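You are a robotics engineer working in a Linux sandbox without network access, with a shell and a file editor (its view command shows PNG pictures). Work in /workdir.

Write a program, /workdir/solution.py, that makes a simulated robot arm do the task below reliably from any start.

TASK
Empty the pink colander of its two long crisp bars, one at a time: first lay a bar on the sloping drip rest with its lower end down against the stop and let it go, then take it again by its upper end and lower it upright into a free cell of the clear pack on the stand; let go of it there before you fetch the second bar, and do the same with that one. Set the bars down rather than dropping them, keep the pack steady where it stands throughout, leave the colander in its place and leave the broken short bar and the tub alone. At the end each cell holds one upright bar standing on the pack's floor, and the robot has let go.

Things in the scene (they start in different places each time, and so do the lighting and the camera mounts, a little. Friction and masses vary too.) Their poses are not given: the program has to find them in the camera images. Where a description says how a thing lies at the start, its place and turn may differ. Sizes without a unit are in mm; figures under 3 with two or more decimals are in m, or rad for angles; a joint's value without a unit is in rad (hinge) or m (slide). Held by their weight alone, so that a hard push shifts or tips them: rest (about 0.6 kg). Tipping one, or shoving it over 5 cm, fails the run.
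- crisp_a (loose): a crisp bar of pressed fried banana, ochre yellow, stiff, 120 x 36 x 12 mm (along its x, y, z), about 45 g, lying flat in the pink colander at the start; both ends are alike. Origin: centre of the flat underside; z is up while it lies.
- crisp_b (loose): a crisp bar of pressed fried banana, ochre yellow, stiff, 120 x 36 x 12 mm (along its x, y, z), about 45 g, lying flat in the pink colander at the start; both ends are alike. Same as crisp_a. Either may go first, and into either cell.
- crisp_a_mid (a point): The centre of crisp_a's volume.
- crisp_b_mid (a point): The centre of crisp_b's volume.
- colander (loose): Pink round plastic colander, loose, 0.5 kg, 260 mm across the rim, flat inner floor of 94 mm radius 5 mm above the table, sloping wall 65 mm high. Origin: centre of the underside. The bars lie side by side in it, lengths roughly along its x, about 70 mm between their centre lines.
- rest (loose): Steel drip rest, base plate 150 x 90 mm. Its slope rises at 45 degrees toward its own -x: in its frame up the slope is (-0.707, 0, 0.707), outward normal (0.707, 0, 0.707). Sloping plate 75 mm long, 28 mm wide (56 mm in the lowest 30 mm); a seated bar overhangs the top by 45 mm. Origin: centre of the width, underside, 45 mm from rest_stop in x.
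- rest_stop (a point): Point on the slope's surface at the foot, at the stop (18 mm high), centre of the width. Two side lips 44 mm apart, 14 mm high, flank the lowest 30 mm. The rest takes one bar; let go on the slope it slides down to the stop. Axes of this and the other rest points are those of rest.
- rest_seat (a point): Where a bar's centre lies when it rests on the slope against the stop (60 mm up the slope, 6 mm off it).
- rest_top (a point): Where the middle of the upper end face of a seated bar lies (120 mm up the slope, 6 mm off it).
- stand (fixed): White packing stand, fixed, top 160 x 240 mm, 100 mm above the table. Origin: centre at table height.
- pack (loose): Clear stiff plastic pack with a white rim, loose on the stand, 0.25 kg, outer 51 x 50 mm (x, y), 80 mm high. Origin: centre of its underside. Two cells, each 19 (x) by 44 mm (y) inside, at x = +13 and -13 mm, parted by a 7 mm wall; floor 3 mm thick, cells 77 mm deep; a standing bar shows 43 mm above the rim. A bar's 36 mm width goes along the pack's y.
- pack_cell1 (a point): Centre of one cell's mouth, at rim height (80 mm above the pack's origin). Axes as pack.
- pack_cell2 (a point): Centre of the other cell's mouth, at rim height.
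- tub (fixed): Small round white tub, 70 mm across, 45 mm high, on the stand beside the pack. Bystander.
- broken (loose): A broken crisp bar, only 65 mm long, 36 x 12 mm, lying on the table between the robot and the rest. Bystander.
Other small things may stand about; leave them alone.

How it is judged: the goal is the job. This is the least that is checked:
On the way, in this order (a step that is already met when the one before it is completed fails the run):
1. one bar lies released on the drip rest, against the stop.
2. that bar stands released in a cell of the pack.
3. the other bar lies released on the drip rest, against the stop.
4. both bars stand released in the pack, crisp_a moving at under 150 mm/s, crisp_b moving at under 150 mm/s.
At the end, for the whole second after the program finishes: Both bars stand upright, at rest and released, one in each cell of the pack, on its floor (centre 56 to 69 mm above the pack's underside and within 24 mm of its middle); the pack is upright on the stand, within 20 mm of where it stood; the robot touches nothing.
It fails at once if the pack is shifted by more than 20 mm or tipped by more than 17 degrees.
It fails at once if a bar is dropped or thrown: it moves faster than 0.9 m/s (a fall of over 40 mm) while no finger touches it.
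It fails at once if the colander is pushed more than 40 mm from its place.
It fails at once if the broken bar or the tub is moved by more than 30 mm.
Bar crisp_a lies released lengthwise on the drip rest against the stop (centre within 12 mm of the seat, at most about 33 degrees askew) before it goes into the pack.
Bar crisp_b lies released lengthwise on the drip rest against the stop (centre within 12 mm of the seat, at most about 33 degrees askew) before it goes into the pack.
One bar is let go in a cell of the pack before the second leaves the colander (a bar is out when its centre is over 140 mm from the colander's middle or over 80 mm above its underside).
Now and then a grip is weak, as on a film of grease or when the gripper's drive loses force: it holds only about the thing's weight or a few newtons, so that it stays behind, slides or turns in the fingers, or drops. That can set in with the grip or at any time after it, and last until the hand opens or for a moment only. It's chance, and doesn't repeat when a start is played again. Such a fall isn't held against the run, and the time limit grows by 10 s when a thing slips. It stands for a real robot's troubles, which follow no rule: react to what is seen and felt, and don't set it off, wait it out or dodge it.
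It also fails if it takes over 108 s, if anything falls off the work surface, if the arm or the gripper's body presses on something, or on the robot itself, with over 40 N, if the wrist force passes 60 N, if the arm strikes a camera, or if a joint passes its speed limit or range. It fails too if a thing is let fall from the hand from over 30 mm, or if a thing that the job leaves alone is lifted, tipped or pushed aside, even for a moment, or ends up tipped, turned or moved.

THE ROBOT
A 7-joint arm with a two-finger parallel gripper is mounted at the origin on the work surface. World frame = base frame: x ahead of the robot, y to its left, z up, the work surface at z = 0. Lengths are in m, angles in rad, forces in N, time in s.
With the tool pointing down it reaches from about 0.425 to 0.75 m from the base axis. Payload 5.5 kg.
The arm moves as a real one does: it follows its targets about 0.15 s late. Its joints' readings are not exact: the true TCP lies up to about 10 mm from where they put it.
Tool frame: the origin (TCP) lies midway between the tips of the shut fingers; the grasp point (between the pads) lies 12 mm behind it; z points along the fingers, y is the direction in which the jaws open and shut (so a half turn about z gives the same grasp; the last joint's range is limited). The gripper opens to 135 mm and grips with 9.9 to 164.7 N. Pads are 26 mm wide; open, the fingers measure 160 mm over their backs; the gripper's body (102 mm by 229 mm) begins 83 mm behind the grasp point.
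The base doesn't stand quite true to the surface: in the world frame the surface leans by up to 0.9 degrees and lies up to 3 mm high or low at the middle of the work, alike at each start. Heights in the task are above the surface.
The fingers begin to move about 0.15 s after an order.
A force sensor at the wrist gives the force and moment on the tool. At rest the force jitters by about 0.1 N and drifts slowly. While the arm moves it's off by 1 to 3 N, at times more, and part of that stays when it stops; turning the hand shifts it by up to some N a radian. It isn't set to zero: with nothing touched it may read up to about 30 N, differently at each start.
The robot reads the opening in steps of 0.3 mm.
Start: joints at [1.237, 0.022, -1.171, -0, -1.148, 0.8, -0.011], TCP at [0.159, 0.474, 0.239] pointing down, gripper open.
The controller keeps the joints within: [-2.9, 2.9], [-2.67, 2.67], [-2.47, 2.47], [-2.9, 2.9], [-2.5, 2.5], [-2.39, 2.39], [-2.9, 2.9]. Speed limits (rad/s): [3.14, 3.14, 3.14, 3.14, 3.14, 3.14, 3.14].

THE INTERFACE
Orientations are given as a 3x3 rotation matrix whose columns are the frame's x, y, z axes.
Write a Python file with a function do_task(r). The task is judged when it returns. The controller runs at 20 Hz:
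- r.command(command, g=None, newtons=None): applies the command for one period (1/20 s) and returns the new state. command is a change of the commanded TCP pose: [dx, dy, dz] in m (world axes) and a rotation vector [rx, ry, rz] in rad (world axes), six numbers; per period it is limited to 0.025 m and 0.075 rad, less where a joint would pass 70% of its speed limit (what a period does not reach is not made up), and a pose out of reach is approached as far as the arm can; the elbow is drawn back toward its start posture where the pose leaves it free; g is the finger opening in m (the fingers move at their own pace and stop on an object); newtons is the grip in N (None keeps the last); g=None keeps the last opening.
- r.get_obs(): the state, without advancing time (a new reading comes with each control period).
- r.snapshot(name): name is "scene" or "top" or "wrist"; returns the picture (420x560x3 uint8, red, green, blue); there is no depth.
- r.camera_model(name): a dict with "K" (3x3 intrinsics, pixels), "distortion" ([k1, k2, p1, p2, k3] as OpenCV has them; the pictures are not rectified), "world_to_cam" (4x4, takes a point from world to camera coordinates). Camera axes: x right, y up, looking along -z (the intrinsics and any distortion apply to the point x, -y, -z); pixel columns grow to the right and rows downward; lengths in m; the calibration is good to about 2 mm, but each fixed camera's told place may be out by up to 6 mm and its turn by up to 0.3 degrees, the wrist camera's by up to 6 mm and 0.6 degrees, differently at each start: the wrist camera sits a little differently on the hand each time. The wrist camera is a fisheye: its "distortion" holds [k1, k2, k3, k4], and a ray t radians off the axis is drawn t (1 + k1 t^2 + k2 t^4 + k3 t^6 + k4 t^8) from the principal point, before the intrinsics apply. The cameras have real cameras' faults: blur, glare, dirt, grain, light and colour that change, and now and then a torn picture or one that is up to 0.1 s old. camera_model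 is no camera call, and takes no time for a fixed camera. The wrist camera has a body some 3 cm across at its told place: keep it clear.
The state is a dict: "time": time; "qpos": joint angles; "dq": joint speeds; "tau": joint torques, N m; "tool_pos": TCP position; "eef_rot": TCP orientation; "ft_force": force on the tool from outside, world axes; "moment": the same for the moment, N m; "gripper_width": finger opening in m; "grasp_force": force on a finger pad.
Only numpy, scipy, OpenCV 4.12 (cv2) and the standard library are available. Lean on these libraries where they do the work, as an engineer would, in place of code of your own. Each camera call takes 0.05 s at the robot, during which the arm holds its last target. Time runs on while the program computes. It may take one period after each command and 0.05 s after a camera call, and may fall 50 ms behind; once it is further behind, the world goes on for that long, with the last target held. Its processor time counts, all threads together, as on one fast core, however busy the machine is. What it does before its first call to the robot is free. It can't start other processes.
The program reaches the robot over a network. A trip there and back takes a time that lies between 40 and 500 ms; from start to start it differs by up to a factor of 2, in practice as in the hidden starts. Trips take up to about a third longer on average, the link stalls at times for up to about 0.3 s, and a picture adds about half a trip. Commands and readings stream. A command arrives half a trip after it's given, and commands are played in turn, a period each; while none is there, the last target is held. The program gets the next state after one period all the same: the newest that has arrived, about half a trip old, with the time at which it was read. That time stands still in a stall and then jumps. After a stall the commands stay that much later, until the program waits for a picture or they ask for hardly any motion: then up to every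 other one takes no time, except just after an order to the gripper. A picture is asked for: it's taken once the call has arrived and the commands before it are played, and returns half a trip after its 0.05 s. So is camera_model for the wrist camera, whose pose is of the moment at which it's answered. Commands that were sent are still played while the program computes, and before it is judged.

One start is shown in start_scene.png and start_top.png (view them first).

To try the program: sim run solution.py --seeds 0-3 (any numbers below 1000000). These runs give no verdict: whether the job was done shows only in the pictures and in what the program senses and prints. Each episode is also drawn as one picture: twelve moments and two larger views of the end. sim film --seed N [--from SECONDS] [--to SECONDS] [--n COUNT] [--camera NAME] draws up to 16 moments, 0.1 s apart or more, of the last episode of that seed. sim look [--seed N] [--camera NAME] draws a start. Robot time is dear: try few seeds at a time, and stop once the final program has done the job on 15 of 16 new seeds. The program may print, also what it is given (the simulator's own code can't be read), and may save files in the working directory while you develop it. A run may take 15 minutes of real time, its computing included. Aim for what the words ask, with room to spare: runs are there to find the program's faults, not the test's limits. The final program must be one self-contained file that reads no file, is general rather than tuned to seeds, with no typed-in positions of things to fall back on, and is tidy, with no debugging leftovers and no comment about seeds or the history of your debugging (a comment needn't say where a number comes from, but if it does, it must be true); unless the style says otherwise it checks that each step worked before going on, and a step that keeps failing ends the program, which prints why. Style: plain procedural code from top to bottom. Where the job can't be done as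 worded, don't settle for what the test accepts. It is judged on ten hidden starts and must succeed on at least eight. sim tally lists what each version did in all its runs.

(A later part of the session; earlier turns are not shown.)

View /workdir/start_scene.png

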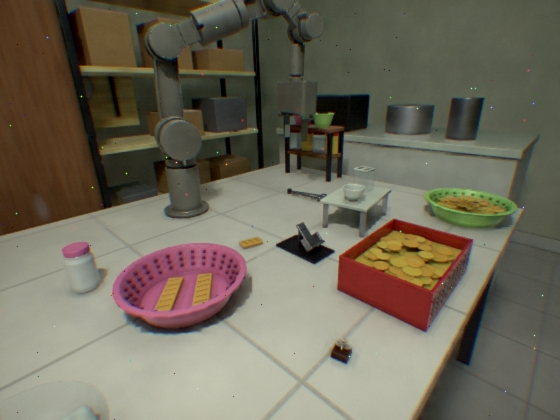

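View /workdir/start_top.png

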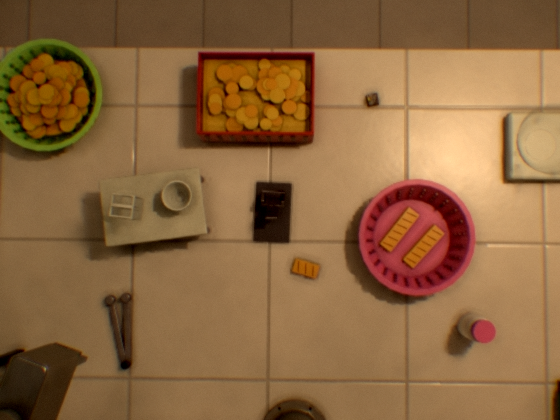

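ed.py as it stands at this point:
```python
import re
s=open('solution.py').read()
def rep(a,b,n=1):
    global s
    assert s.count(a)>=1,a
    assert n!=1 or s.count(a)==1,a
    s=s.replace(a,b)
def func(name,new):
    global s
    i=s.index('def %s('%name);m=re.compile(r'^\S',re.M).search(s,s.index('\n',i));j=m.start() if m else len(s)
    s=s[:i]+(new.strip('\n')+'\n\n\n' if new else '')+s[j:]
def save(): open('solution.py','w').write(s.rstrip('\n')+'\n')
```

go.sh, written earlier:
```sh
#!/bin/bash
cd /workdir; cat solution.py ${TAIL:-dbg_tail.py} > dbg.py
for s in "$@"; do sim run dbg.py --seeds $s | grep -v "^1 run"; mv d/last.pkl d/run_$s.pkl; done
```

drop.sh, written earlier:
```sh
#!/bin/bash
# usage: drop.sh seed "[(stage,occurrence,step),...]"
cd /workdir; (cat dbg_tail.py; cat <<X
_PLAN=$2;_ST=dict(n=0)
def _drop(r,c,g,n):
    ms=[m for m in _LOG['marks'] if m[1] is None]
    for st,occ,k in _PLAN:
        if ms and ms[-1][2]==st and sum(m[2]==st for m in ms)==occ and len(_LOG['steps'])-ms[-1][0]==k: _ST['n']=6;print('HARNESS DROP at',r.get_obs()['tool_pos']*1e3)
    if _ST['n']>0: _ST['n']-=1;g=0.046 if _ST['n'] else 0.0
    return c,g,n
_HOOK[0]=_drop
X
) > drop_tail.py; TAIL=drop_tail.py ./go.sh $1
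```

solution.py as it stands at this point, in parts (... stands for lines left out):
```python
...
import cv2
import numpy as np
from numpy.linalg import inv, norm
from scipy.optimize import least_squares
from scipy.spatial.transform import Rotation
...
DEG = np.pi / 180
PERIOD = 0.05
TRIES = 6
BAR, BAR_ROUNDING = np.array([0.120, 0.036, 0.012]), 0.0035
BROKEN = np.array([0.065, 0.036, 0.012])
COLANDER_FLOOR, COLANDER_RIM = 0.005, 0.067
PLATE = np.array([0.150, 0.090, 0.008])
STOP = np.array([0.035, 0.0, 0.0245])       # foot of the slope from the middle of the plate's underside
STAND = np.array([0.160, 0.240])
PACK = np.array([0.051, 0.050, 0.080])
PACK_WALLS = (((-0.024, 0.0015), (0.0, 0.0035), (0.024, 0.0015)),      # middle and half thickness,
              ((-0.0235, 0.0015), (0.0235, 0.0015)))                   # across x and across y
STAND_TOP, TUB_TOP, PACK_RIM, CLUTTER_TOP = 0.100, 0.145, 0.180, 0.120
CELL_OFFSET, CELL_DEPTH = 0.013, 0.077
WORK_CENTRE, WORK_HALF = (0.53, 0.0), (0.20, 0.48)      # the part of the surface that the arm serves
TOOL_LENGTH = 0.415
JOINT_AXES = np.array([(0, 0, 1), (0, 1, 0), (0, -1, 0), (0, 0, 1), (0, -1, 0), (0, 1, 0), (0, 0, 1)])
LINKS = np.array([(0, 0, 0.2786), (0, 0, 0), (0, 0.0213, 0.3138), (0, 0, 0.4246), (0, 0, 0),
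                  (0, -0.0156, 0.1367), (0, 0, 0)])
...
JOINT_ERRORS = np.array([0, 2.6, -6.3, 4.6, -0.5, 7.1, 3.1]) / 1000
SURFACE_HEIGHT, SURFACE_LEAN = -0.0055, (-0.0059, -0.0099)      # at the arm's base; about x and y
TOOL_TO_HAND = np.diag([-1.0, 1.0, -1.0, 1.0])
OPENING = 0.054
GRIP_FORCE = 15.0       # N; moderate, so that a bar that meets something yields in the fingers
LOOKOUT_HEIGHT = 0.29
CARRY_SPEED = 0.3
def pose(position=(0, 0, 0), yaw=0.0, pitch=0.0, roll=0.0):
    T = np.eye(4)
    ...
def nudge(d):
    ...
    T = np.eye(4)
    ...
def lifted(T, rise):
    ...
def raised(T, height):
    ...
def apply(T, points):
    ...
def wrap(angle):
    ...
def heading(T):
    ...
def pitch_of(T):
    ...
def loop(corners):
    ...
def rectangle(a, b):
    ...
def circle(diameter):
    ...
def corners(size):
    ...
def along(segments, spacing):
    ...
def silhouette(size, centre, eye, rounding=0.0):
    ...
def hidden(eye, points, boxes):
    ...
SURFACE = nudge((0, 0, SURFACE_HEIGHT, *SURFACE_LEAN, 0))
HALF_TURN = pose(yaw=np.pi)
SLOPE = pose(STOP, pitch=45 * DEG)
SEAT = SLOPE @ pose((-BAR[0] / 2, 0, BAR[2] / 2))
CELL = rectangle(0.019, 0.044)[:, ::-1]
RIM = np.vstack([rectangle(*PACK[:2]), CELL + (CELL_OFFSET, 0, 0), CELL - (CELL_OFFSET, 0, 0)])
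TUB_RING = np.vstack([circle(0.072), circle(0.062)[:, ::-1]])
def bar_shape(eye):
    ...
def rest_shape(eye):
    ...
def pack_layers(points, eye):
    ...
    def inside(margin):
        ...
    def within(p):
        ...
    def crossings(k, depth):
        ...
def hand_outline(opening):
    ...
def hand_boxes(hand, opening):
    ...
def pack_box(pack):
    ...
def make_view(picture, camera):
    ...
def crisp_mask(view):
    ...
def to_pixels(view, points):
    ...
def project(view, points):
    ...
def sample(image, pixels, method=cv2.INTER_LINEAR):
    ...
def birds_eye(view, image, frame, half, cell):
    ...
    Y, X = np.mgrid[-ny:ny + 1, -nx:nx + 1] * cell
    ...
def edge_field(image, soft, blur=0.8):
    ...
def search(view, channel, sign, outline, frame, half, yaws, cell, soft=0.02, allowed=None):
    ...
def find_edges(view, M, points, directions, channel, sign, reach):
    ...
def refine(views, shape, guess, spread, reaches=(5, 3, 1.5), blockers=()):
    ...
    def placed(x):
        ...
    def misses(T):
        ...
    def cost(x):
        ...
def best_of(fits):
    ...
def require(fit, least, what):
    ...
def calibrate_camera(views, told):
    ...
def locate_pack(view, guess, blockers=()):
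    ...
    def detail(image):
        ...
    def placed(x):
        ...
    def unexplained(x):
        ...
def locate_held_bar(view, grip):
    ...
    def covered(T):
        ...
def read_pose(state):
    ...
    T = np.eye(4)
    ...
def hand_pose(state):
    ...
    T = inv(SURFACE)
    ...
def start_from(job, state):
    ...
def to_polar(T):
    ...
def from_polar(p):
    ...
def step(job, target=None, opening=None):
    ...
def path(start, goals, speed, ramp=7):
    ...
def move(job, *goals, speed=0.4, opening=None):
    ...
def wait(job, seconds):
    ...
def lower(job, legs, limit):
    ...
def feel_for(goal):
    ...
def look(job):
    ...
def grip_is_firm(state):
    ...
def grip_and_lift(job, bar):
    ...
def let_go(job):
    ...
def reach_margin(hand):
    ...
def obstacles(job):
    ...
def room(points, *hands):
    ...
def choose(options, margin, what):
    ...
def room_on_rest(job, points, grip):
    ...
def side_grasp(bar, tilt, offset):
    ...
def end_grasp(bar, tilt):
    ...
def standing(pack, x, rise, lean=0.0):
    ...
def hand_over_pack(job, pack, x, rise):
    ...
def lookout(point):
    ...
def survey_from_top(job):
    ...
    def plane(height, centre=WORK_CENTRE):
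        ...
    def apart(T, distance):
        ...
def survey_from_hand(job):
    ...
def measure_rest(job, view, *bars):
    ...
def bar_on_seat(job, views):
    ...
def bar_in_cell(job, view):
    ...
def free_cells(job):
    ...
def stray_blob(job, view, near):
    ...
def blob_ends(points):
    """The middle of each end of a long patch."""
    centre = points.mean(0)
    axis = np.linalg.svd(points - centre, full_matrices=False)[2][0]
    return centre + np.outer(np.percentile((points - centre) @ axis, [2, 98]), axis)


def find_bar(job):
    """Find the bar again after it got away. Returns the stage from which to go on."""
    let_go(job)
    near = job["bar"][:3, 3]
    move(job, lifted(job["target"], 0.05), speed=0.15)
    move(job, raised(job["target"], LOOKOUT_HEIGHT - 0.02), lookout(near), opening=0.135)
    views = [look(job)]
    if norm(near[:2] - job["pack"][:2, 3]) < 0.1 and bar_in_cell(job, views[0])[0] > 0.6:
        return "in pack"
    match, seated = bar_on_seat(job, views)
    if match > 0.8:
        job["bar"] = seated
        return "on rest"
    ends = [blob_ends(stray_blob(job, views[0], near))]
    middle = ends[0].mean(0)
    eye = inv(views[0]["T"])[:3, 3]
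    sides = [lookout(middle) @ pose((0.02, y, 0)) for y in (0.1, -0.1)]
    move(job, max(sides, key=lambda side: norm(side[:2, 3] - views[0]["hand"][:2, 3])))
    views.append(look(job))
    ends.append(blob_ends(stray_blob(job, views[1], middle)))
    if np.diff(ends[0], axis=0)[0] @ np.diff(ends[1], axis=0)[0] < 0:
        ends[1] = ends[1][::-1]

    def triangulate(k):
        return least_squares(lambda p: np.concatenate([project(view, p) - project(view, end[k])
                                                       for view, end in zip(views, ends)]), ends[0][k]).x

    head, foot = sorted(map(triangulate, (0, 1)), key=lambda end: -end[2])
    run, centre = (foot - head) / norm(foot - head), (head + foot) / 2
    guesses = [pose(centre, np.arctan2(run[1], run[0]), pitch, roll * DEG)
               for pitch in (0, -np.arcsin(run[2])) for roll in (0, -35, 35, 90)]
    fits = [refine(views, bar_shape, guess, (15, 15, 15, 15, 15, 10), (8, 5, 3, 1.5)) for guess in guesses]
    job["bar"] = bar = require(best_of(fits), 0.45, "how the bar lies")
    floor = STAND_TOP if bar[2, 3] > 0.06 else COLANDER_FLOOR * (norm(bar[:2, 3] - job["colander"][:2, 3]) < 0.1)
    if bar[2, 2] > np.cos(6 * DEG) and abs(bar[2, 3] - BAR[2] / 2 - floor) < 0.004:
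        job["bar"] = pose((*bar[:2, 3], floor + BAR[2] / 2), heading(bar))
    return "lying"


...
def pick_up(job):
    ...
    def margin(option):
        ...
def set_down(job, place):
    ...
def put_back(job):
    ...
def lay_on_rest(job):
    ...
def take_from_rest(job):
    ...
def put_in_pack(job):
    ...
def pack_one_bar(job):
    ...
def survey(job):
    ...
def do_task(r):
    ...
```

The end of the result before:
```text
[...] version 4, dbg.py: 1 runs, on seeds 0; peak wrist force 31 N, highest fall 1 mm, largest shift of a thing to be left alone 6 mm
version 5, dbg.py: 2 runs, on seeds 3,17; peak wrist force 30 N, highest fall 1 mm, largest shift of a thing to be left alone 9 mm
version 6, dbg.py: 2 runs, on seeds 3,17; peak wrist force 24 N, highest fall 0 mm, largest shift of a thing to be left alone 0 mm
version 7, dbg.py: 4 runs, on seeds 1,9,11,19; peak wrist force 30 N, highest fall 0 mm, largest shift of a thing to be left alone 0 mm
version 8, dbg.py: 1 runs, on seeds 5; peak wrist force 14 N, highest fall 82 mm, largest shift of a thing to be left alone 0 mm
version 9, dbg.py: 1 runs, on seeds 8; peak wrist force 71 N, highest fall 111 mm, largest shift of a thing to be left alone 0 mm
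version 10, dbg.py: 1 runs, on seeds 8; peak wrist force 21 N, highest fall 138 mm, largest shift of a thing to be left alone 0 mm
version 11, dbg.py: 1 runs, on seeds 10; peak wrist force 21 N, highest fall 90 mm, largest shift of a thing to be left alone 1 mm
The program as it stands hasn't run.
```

```bash
cd /workdir && ls pics | tail -20; cat show.py off.py drop.sh; python3 -c "
import pickle
L=pickle.load(open('d/run_8.pkl','rb'))
import numpy as np
np.set_printoptions(precision=3,suppress=True)
from scipy.spatial.transform import Rotation as R
for i,f in enumerate(L['fits']):
    if f['t']>20: print(i,round(f['t'],1),f['by'],f['shape'],round(f['m'],2),f['T'][:3,3],R.from_matrix(f['T'][:3,:3]).as_euler('ZYX',degrees=True))
"
```

View /workdir/pics/film_21_8.png

```text
look_17.png
look_18.png
look_19.png
look_2.png
look_20.png
look_21.png
look_22.png
look_23.png
look_24.png
look_25.png
look_26.png
look_3.png
look_4.png
look_5.png
look_6.png
look_7.png
look_8.png
look_9.png
part_0_0.png
part_1_8.png
import sys,pickle,numpy as np,cv2
from solution import *
import solution as S
S.pack_shape=lambda eye:[along(RIM,.003),along(silhouette(PACK,np.array([0,0,-.04]),eye),.005)]
L=pickle.load(open('d/run_%s.pkl'%sys.argv[1],'rb'));ims=[]
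sel=eval(sys.argv[2]) if len(sys.argv)>2 else None;N=int(sys.argv[3]) if len(sys.argv)>3 else 400
for i,f in enumerate(L['fits']):
    if f['shape']=='<lambda>' or (sel is not None and i not in sel): continue
    v=f['views'][-1];im=L['shots'][v['id']][1][...,::-1].astype(float);im/=np.median(im[40:280,100:460],(0,1));im=np.clip((im/1.7)**.8*255,0,255).astype(np.uint8)
    eye=inv(v['T'])[:3,3];T=f['T'];P=np.vstack([s[0] for s in getattr(S,f['shape'])(apply(inv(T),eye))])
    hid=hidden(eye,apply(T,P),v['blockers']+f['blockers']);uv=to_pixels(v,apply(v['T']@T,P))
    c=(uv.min(0)+uv.max(0))/2;h=int(np.ptp(uv,axis=0).max()/2+14);k=N/(2*h)
    crop=cv2.warpAffine(im,np.array([[k,0,N/2-k*c[0]],[0,k,N/2-k*c[1]]]),(N,N),flags=cv2.INTER_CUBIC)
    for u,x in zip((uv-c)*k+N/2,hid): cv2.circle(crop,tuple(np.rint(u).astype(int)),1,(0,0,255) if x else (255,0,0) if f['shape']=='bar_shape' else (0,255,0),-1)
    cv2.putText(crop,'%d %s t=%.1f m=%.2f'%(i,f['shape'][:-6],f['t'],f['m']),(4,16),0,.55,(0,255,255),2);ims.append(crop)
W=1900//N
while len(ims)%W: ims.append(ims[0]*0)
cv2.imwrite('d/m.png',np.vstack([np.hstack(ims[i:i+W]) for i in range(0,len(ims),W)]))
import sys,pickle,numpy as np,cv2
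from solution import *
import solution as S
np.set_printoptions(precision=2,suppress=True,linewidth=170)
def load(s): return pickle.load(open('d/run_%s.pkl'%s,'rb'))
def getview(L,f,k=-1):
    v=dict(f['views'][k]);w=make_view(L['shots'][v['id']][1],dict(K=v['K'],distortion=v['distortion'],world_to_cam=v['T']));w.update(v)
    if 'hand' in v: w['blockers']=hand_boxes(v['hand'],v['opening'])
    return w
def rel(A,B):
    D=inv(A)@B;return np.r_[D[:3,3]*1e3,Rotation.from_matrix(D[:3,:3]).as_rotvec()/DEG]
#!/bin/bash
# usage: drop.sh seed "[(stage,occurrence,step),...]"
cd /workdir; (cat dbg_tail.py; cat <<X
_PLAN=$2;_ST=dict(n=0)
def _drop(r,c,g,n):
    ms=[m for m in _LOG['marks'] if m[1] is None]
    for st,occ,k in _PLAN:
        if ms and ms[-1][2]==st and sum(m[2]==st for m in ms)==occ and len(_LOG['steps'])-ms[-1][0]==k: _ST['n']=6;print('HARNESS DROP at',r.get_obs()['tool_pos']*1e3)
    if _ST['n']>0: _ST['n']-=1;g=0.046 if _ST['n'] else 0.0
    return c,g,n
_HOOK[0]=_drop
X
) > drop_tail.py; TAIL=drop_tail.py ./go.sh $1
10 23.8 measure_rest rest_shape 1.0 [ 0.534 -0.028 -0.   ] [-25.934  -0.     -0.   ]
11 23.8 bar_on_seat bar_shape 1.0 [ 0.532 -0.026  0.071] [-26.015  45.024  -0.051]
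12 34.5 bar_on_seat bar_shape 0.0 [ 0.531 -0.026  0.071] [-25.89   45.001   0.029]
13 36.0 find_bar bar_shape 0.97 [ 0.541 -0.113  0.006] [159.225  -1.384  -3.676]
14 36.0 find_bar bar_shape 0.99 [ 0.54  -0.113  0.008] [159.153  -1.627 -15.217]
15 36.0 find_bar bar_shape 0.97 [ 0.54  -0.113  0.008] [159.203  -1.6    15.391]
16 36.0 find_bar bar_shape 0.73 [ 0.544 -0.104  0.   ] [159.614   2.05   92.565]
17 36.0 find_bar bar_shape 0.97 [ 0.54  -0.113  0.006] [159.226  -1.391  -3.474]
18 36.0 find_bar bar_shape 0.99 [ 0.54  -0.113  0.008] [159.155  -1.624 -15.115]
19 36.0 find_bar bar_shape 0.97 [ 0.54  -0.113  0.008] [159.214  -1.617  15.31 ]
20 36.0 find_bar bar_shape 0.71 [ 0.544 -0.104  0.001] [159.636   2.143  92.404]
21 38.4 bar_on_seat bar_shape 0.0 [ 0.531 -0.026  0.071] [-25.945  45.     -0.008]
22 39.7 find_bar bar_shape 0.0 [  54465.239     306.62  -116373.162] [ 0.323 -0.     0.   ]
23 39.7 find_bar bar_shape 0.0 [  54465.239     306.62  -116373.162] [  0.323  -0.    -35.   ]
24 39.7 find_bar bar_shape 0.0 [  54465.239     306.62  -116373.162] [ 0.323 -0.    35.   ]
25 39.7 find_bar bar_shape 0.0 [  54465.239     306.62  -116373.162] [ 0.323 -0.    90.   ]
26 39.7 find_bar bar_shape 0.0 [  54465.239     306.62  -116373.162] [ 0.323 64.919  0.   ]
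27 39.7 find_bar bar_shape 0.0 [  54465.239     306.62  -116373.162] [  0.323  64.919 -35.   ]
28 39.7 find_bar bar_shape 0.0 [  54465.239     306.62  -116373.162] [ 0.323 64.919 35.   ]
29 39.7 find_bar bar_shape 0.0 [  54465.239     306.62  -116373.162] [ 0.323 64.919 90.   ]
30 42.0 bar_on_seat bar_shape 0.0 [ 0.531 -0.026  0.071] [-25.982  45.     -0.035]
31 43.2 find_bar bar_shape 1.0 [ 0.54  -0.112  0.009] [-20.976   3.088  -9.003]
32 43.2 find_bar bar_shape 0.92 [ 0.54  -0.112  0.01 ] [-20.994   2.579 -21.008]
33 43.2 find_bar bar_shape 0.91 [ 0.54  -0.112  0.011] [-20.658   2.744  22.006]
34 43.2 find_bar bar_shape 0.67 [ 0.545 -0.103  0.004] [-20.37   -1.737  85.166]
35 43.2 find_bar bar_shape 0.71 [ 0.55  -0.115  0.006] [-19.67   22.482   1.556]
36 43.2 find_bar bar_shape 0.72 [ 0.55  -0.115  0.009] [-20.119  23.192 -22.406]
37 43.2 find_bar bar_shape 0.58 [ 0.548 -0.115  0.008] [-20.433  18.243  25.116]
38 43.2 find_bar bar_shape 0.49 [ 0.545 -0.103  0.01 ] [-21.48   22.818  89.013]
39 45.5 pick_up bar_shape 0.79 [ 0.538 -0.112  0.009] [-20.536   1.683  -7.209]
40 50.2 bar_on_seat bar_shape 0.0 [ 0.531 -0.026  0.071] [-25.948  45.001  -0.009]
41 51.5 find_bar bar_shape 0.91 [ 0.541 -0.113  0.006] [159.336  -2.252   1.023]
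42 51.5 find_bar bar_shape 0.87 [ 0.541 -0.113  0.006] [159.319  -2.018 -25.46 ]
43 51.5 find_bar bar_shape 0.89 [ 0.541 -0.113  0.008] [159.299  -1.743  16.383]
44 51.5 find_bar bar_shape 0.81 [ 0.541 -0.113  0.007] [159.768  -1.595 141.787]
45 51.5 find_bar bar_shape 0.91 [ 0.541 -0.113  0.006] [159.296  -1.961  -2.594]
46 51.5 find_bar bar_shape 0.85 [ 0.541 -0.113  0.005] [159.155  -0.766 -25.618]
47 51.5 find_bar bar_shape 0.89 [ 0.541 -0.113  0.008] [159.203  -1.226  16.179]
48 51.5 find_bar bar_shape 0.72 [ 0.541 -0.112  0.003] [158.313   3.899 138.47 ]
49 53.5 pick_up bar_shape 1.0 [ 0.542 -0.113  0.006] [-20.805   0.009   0.001]
50 57.9 bar_on_seat bar_shape 0.0 [ 0.531 -0.026  0.071] [-25.986  44.999  -0.037]
51 59.2 find_bar bar_shape 0.11 [ 0.533 -0.114 -0.039] [114.236   1.01    0.671]
52 59.2 find_bar bar_shape 0.11 [ 0.532 -0.113 -0.039] [119.148  -0.324 -34.426]
53 59.2 find_bar bar_shape 0.1 [ 0.534 -0.115 -0.04 ] [117.646   4.62   36.768]
54 59.2 find_bar bar_shape 0.17 [ 0.534 -0.108 -0.039] [123.477  -1.108  89.946]
55 59.2 find_bar bar_shape 0.39 [ 0.512 -0.098 -0.025] [143.877  67.518  21.193]
56 59.2 find_bar bar_shape 0.47 [ 0.51  -0.1   -0.035] [152.61   75.089  -4.427]
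57 59.2 find_bar bar_shape 0.5 [ 0.53  -0.092 -0.041] [98.759 83.116 27.999]
58 59.2 find_bar bar_shape 0.59 [ 0.527 -0.104 -0.031] [136.898  75.152 132.517]
```

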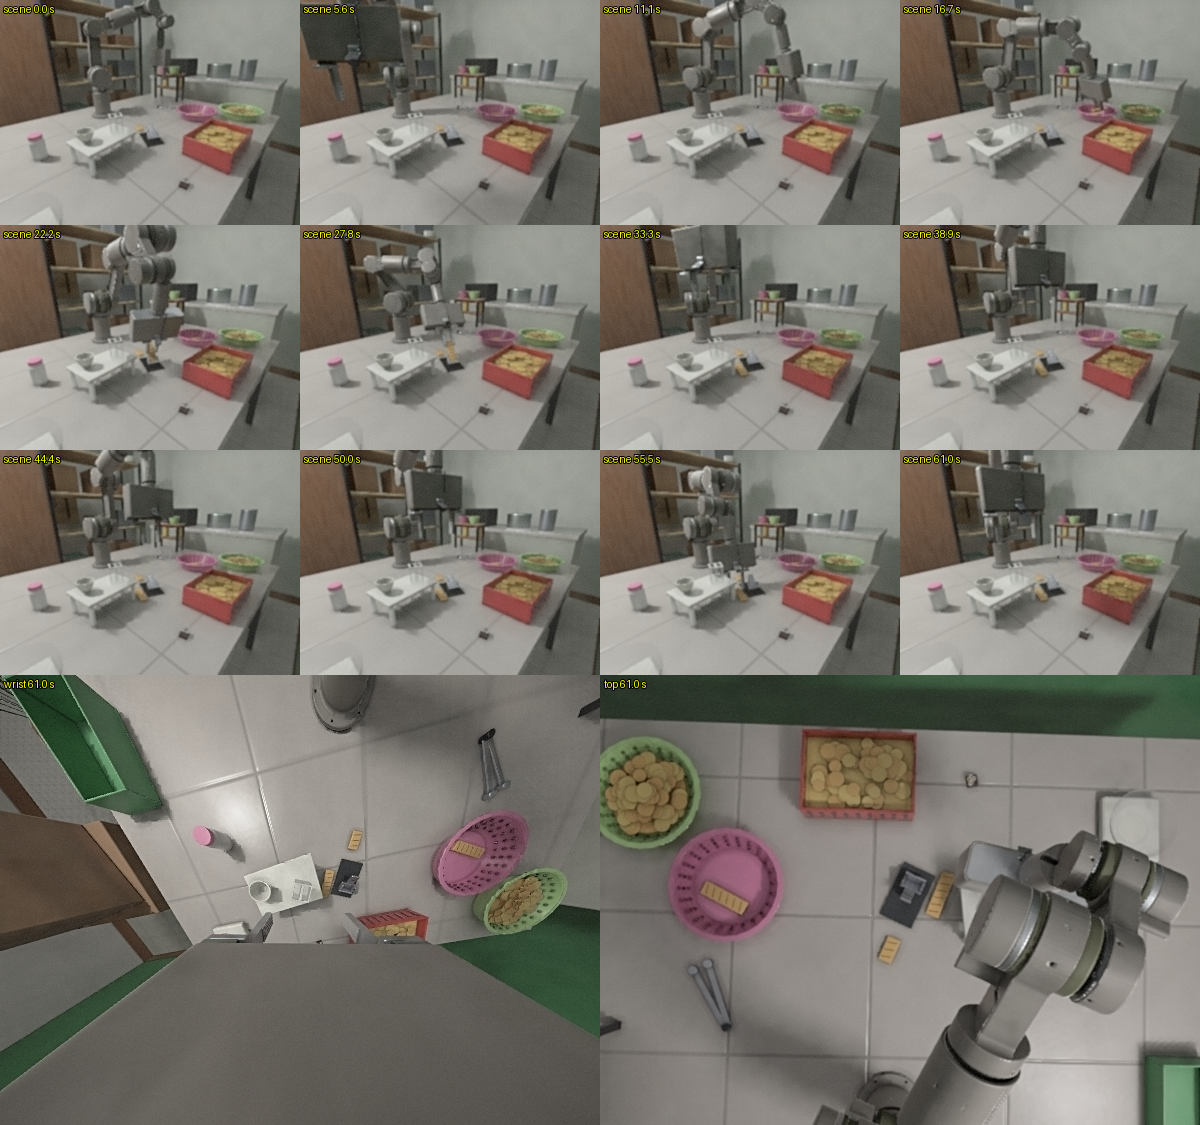

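```bash
cd /workdir && cp solution.py sol_v3.py && cat > e.py <<'X'
from ed import *
func('find_bar','''def find_bar(job):
    """Find the bar again after it got away. Returns the stage from which to go on."""
    let_go(job)
    near = job["bar"][:3, 3]
    move(job, lifted(job["target"], 0.05), speed=0.15)
    move(job, raised(job["target"], LOOKOUT_HEIGHT - 0.02), lookout(near), opening=0.135)
    first = look(job)
    if norm(near[:2] - job["pack"][:2, 3]) < 0.1 and bar_in_cell(job, first)[0] > 0.6:
        return "in pack"
    match, seated = bar_on_seat(job, [first])
    if match > 0.8:
        job["bar"] = seated
        return "on rest"

    def merit(side):
        """A second view wants a base line to the first, and the stand out of its way."""
        return min(norm((side - first["hand"])[:2, 3]), 0.08) + 0.05 * norm((side - job["stand"])[:2, 3])

    ends = blob_ends(stray_blob(job, first, near))
    move(job, max((lookout(ends.mean(0)) @ pose((0.02, y, 0)) for y in (0.1, -0.1)), key=merit))
    second = look(job)
    fit = locate_loose_bar([first, second], [ends, blob_ends(stray_blob(job, second, ends.mean(0)))])
    job["bar"] = require(fit, 0.45, "how the bar lies")
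    return "lying"
''')
rep('''def find_bar(job):''','''def locate_loose_bar(views, ends):
    """(match, pose) of a bar whose ends show in two views: flat on something if that fits, or else askew."""
    if np.diff(ends[0], axis=0)[0] @ np.diff(ends[1], axis=0)[0] < 0:
        ends = [ends[0], ends[1][::-1]]

    def triangulate(k):
        return least_squares(lambda p: np.concatenate([project(view, p) - project(view, end[k])
                                                       for view, end in zip(views, ends)]), ends[0][k]).x

    def fit(guess, spread):
        match, bar = refine(views, bar_shape, guess, spread, (8, 5, 3, 1.5))
        return match * (apply(bar, corners(BAR))[:, 2].min() > -0.006), bar

    head, foot = sorted(map(triangulate, (0, 1)), key=lambda end: -end[2])
    run, centre = (foot - head) / norm(foot - head), (head + foot) / 2
    yaw = np.arctan2(run[1], run[0])
    flat = best_of(fit(pose((*centre[:2], floor + BAR[2] / 2), yaw), (15, 15, 0.1, 0.01, 0.01, 10))
                   for floor in (0, COLANDER_FLOOR, STAND_TOP))
    if flat[0] > 0.88:
        return flat
    return best_of([flat] + [fit(pose(centre, yaw, pitch, roll * DEG), (15, 15, 15, 15, 15, 10))
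                             for pitch in (0, -np.arcsin(run[2])) for roll in (0, -35, 35, 90)])


def find_bar(job):''')
save()
X
python3 e.py && cat > t11.py <<'X'
from off import *
for s in (8,5,10,17):
    L=load(s);job=L['job'];done=set()
    for f in L['fits']:
        if f['by']=='find_bar' and f['t'] not in done and len(f['views'])==2:
            done.add(f['t']);vs=[getview(L,f,0),getview(L,f,1)]
            best=max((g for g in L['fits'] if g['by']=='find_bar' and g['t']==f['t']),key=lambda g:g['m'])
            near=best['T'][:3,3] if abs(best['T'][2,3])<.2 else np.array([.54,-.11,0])
            j=dict(job,packed=[],waiting=[])
            try:
                e=[blob_ends(stray_blob(j,v,near)) for v in vs]
                m,T=locate_loose_bar(vs,e)
                print(s,round(f['t'],1),'old %.2f'%best['m'],best['T'][:3,3]*1e3,Rotation.from_matrix(best['T'][:3,:3]).as_euler('ZYX',degrees=True),'new %.2f'%m,T[:3,3]*1e3,Rotation.from_matrix(T[:3,:3]).as_euler('ZYX',degrees=True))
            except RuntimeError as x: print(s,f['t'],x)
X
python3 t11.py
```

```text
8 36.0 old 0.99 [ 540.25 -113.28    7.69] [159.15  -1.63 -15.22] new 0.97 [ 540.38 -113.23    6.  ] [-20.87   0.    -0.  ]
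8 39.7 old 0.00 [ 5.45e+07  3.07e+05 -1.16e+08] [ 0.32 -0.    0.  ] new 0.96 [ 540.49 -113.45    6.  ] [158.97  -0.    -0.  ]
8 43.2 old 1.00 [ 540.39 -112.24    9.37] [-20.98   3.09  -9.  ] new 0.99 [ 540.74 -112.13    6.  ] [159.16  -0.    -0.  ]
8 51.5 old 0.91 [ 540.68 -112.87    5.86] [159.34  -2.25   1.02] new 0.91 [ 540.53 -112.83    6.  ] [159.04  -0.     0.  ]
8 59.2 old 0.59 [ 527.2  -104.32  -30.65] [136.9   75.15 132.52] new 0.88 [ 540.29 -113.2     6.  ] [158.95  -0.    -0.  ]
5 19.8 old 0.83 [ 496.59 -283.46   16.38] [52.71  3.29  7.96] new 0.44 [ 524.68 -273.75   21.97] [24.25  1.41 45.04]
10 20.4 old 1.00 [432.57 221.56  13.18] [138.82  -1.17   7.49] new 1.00 [432.64 222.06  11.  ] [138.52  -0.     0.  ]
10 34.7 old 1.00 [651.12 -20.22   5.57] [179.17  -0.42  -0.  ] new 1.00 [650.95 -20.19   6.  ] [179.18  -0.    -0.  ]
10 91.6 old 0.83 [ 567.06 -345.22  151.27] [114.83  54.39   1.37] new 0.84 [ 567.06 -345.2   151.25] [114.75  54.41   1.02]
17 29.7 old 0.90 [ 650.09 -131.61   67.48] [-37.93  42.9   -3.59] new 0.85 [ 649.92 -131.34   68.39] [-38.21  43.17 -10.45]
```

```bash
cd /workdir && cat > t12.py <<'X'
from off import *
L=load(17);job=L['job']
for i,f in enumerate(L['fits']):
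    if 20<f['t']<36: print(i,round(f['t'],1),f['by'],'%.2f'%f['m'],f['T'][:3,3]*1e3,Rotation.from_matrix(f['T'][:3,:3]).as_euler('ZYX',degrees=True))
L=load(5);job=L['job']
for i,f in enumerate(L['fits']):
    if 8<f['t']<25: print(i,round(f['t'],1),f['by'],'%.2f'%f['m'],f['T'][:3,3]*1e3,Rotation.from_matrix(f['T'][:3,:3]).as_euler('ZYX',degrees=True))
f=[f for f in L['fits'] if f['by']=='find_bar'][0];vs=[getview(L,f,0),getview(L,f,1)]
j=dict(job,packed=[],waiting=[job['home']]);near=np.array([.496,-.283,0])
e=[blob_ends(stray_blob(j,v,near)) for v in vs]
m,T=locate_loose_bar(vs,e);print(m,T[:3,3]*1e3,Rotation.from_matrix(T[:3,:3]).as_euler('ZYX',degrees=True))
X
python3 t12.py
```

```text
9 20.5 measure_rest 1.00 [ 650.78 -132.66   -0.02] [-37.31   0.    -0.  ]
10 20.5 bar_on_seat 1.00 [ 648.31 -130.98   70.67] [-37.29  45.16   0.11]
11 29.7 find_bar 0.42 [ 647.25 -130.35   72.84] [-33.68  15.67   5.58]
12 29.7 find_bar 0.28 [ 643.79 -128.2    70.61] [-32.35   5.51 -27.91]
13 29.7 find_bar 0.25 [ 644.31 -127.32   71.44] [-36.43   4.8   31.15]
14 29.7 find_bar 0.23 [ 633.52 -127.61   73.08] [-42.66   0.17  86.21]
15 29.7 find_bar 0.84 [ 650.01 -131.7    67.04] [-38.21  43.14   0.04]
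16 29.7 find_bar 0.90 [ 650.09 -131.61   67.48] [-37.93  42.9   -3.59]
17 29.7 find_bar 0.76 [ 649.16 -131.32   68.67] [-37.8   44.18  14.65]
18 29.7 find_bar 0.34 [ 659.83 -129.18   72.37] [-37.79  46.44 101.06]
19 29.7 bar_on_seat 0.71 [ 648.38 -130.81   70.89] [-37.71  44.97  -0.16]
20 32.0 pick_up 1.00 [ 648.37 -130.     68.89] [-37.26  44.64  -2.04]
7 9.8 pick_up 1.00 [ 487.59 -295.69   10.94] [-82.7    0.01   0.  ]
8 18.2 bar_on_seat 0.00 [543.49 -33.2   71.16] [ 6.41 45.   -0.09]
9 19.8 find_bar 0.83 [ 496.59 -283.46   16.38] [52.71  3.29  7.96]
10 19.8 find_bar 0.78 [ 496.49 -283.37   16.94] [ 52.73   3.14 -11.73]
11 19.8 find_bar 0.83 [ 496.57 -283.47   16.49] [52.75  3.26 11.09]
12 19.8 find_bar 0.76 [ 494.98 -283.63   19.31] [ 53.31   0.2  138.27]
13 19.8 find_bar 0.83 [ 496.59 -283.45   16.4 ] [52.71  3.33  7.83]
14 19.8 find_bar 0.78 [ 496.47 -283.37   17.01] [ 52.7    3.17 -11.71]
15 19.8 find_bar 0.83 [ 496.57 -283.47   16.49] [52.77  3.21 11.14]
16 19.8 find_bar 0.75 [ 495.05 -283.66   19.09] [ 53.27   0.4  138.6 ]
17 22.5 pick_up 0.88 [ 496.93 -284.93   13.61] [54.5   3.74  5.72]
Traceback (most recent call last):
  File "/workdir/t12.py", line 9, in <module>
    j=dict(job,packed=[],waiting=[job['home']]);near=np.array([.496,-.283,0])
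                                  ~~~^^^^^^^^
KeyError: 'home'
```

```bash
cd /workdir && cat > e.py <<'X'
from ed import *
rep('''    match, seated = bar_on_seat(job, [first])
    if match > 0.8:''','''    match, seated = bar_on_seat(job, [first])
    if match > 0.65:''')
save()
X
python3 e.py; cat > t12.py <<'X'
from off import *
L=load(5);job=L['job']
f=[f for f in L['fits'] if f['by']=='find_bar'][0];vs=[getview(L,f,0),getview(L,f,1)]
o=[f for f in L['fits'] if f['by']=='pick_up'][-1]['T']
j=dict(job,packed=[],waiting=[o]);near=np.array([.496,-.283,0])
e=[blob_ends(stray_blob(j,v,near)) for v in vs]
m,T=locate_loose_bar(vs,e);print(m,T[:3,3]*1e3,Rotation.from_matrix(T[:3,:3]).as_euler('ZYX',degrees=True))
X
python3 t12.py; ./go.sh 7 12
```

```text
0.8333333333333334 [ 496.59 -283.44   16.4 ] [-127.3    -3.38   -7.83]
seed 7: ran (69.59 s, 1.23 s of it while the program computed)
  peaks (forces smoothed over 0.04 s; joint_speed as a share of its limit): {'wrist_N': 16.94, 'joint_speed': 0.52}
  printed:
      0.5 survey_from_top colander 0.90 rest 0.92 tub 0.56 two bars 0.94 two bars 0.93
      7.4 survey_from_hand fingers 0.98 pack 0.61 rest 0.97 rest [579.7  72.3] 4 pack [472.5 445.1]
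     13.6 pick_up [room 12 tilt 22 off 0] bar 0.98
     21.0 lay_on_rest d[ 0.4  0.   0.1  0.1 -0.3  0.3] held 0.98 rest 1.00 <touch +0.7> rest 1.00 seat[0.6 0.3 0.2 0.2] rest[579.9  72.1] bar agai 1.00
     25.4 take_from_rest [room 28 tilt 38]
     36.8 put_in_pack d[ 0.1 -0.7  1.   0.1 -0.4 -1.1] held 0.80 pack 0.58 <touch -0.0> pack [472.6 444.4]
     44.7 pick_up bar stan 0.96 [room 12 tilt 22 off 0] bar 0.93
     51.9 lay_on_rest d[ 0.3 -0.  -0.   0.1 -0.3  0.3] held 0.96 rest 1.00 <touch +0.5> rest 1.00 seat[0.5 0.3 0.3 0.3] rest[580.   71.7] bar agai 1.00
     56.3 take_from_rest [room 28 tilt 38]
     67.7 put_in_pack d[ 0.1 -0.5  1.1  0.1 -0.5 -0.5] held 0.87 pack 0.52 <touch +0.1> pack [472.5 444.2]
     68.2 both bars stand in the pack
     68.2 bar stan 0.96
seed 7 drawn, picture: /workdir/pics/film_23_7.png
seed 12: ran (70.23 s, 1.23 s of it while the program computed)
  peaks (forces smoothed over 0.04 s; joint_speed as a share of its limit): {'wrist_N': 17.61, 'joint_speed': 0.49}
  printed:
      0.5 survey_from_top colander 0.93 rest 0.93 tub 0.65 two bars 0.93 two bars 0.92
      7.1 survey_from_hand fingers 0.88 pack 0.64 rest 1.00 rest [500.6  64.6] -8 pack [470.5 391. ]
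     13.8 pick_up [room 10 tilt 22 off 0] bar 1.00
     21.3 lay_on_rest d[ 0.5  0.1 -0.2  0.  -0.4 -0.1] held 0.94 rest 1.00 <touch +0.9> rest 1.00 seat[ 0.3 -0.2  0.  -0. ] rest[502.1  64.5] bar agai 1.00
     25.6 take_from_rest [room 25 tilt 34]
     36.8 put_in_pack d[ 0.1 -0.2  0.7  0.1 -0.1 -0.5] held 0.99 pack 0.64 <touch -0.3> pack [470.5 390.4]
     44.5 pick_up bar stan 1.00 [room 12 tilt 22 off 0] bar 1.00
     52.0 lay_on_rest d[ 0.6  0.1 -0.2  0.1 -0.4  0. ] held 0.94 rest 1.00 <touch +1.1> rest 1.00 seat[ 0.7 -0.3  0.1  0. ] rest[503.3  65. ] bar agai 1.00
     56.3 take_from_rest [room 27 tilt 34]
     68.3 put_in_pack d[ 0.  -0.   1.2  0.1 -0.4 -0.8] held 0.91 pack 0.44 <touch -0.5> pack [470.7 390.2]
     68.8 both bars stand in the pack
     68.8 bar stan 1.00
seed 12 drawn, picture: /workdir/pics/film_24_12.png
```

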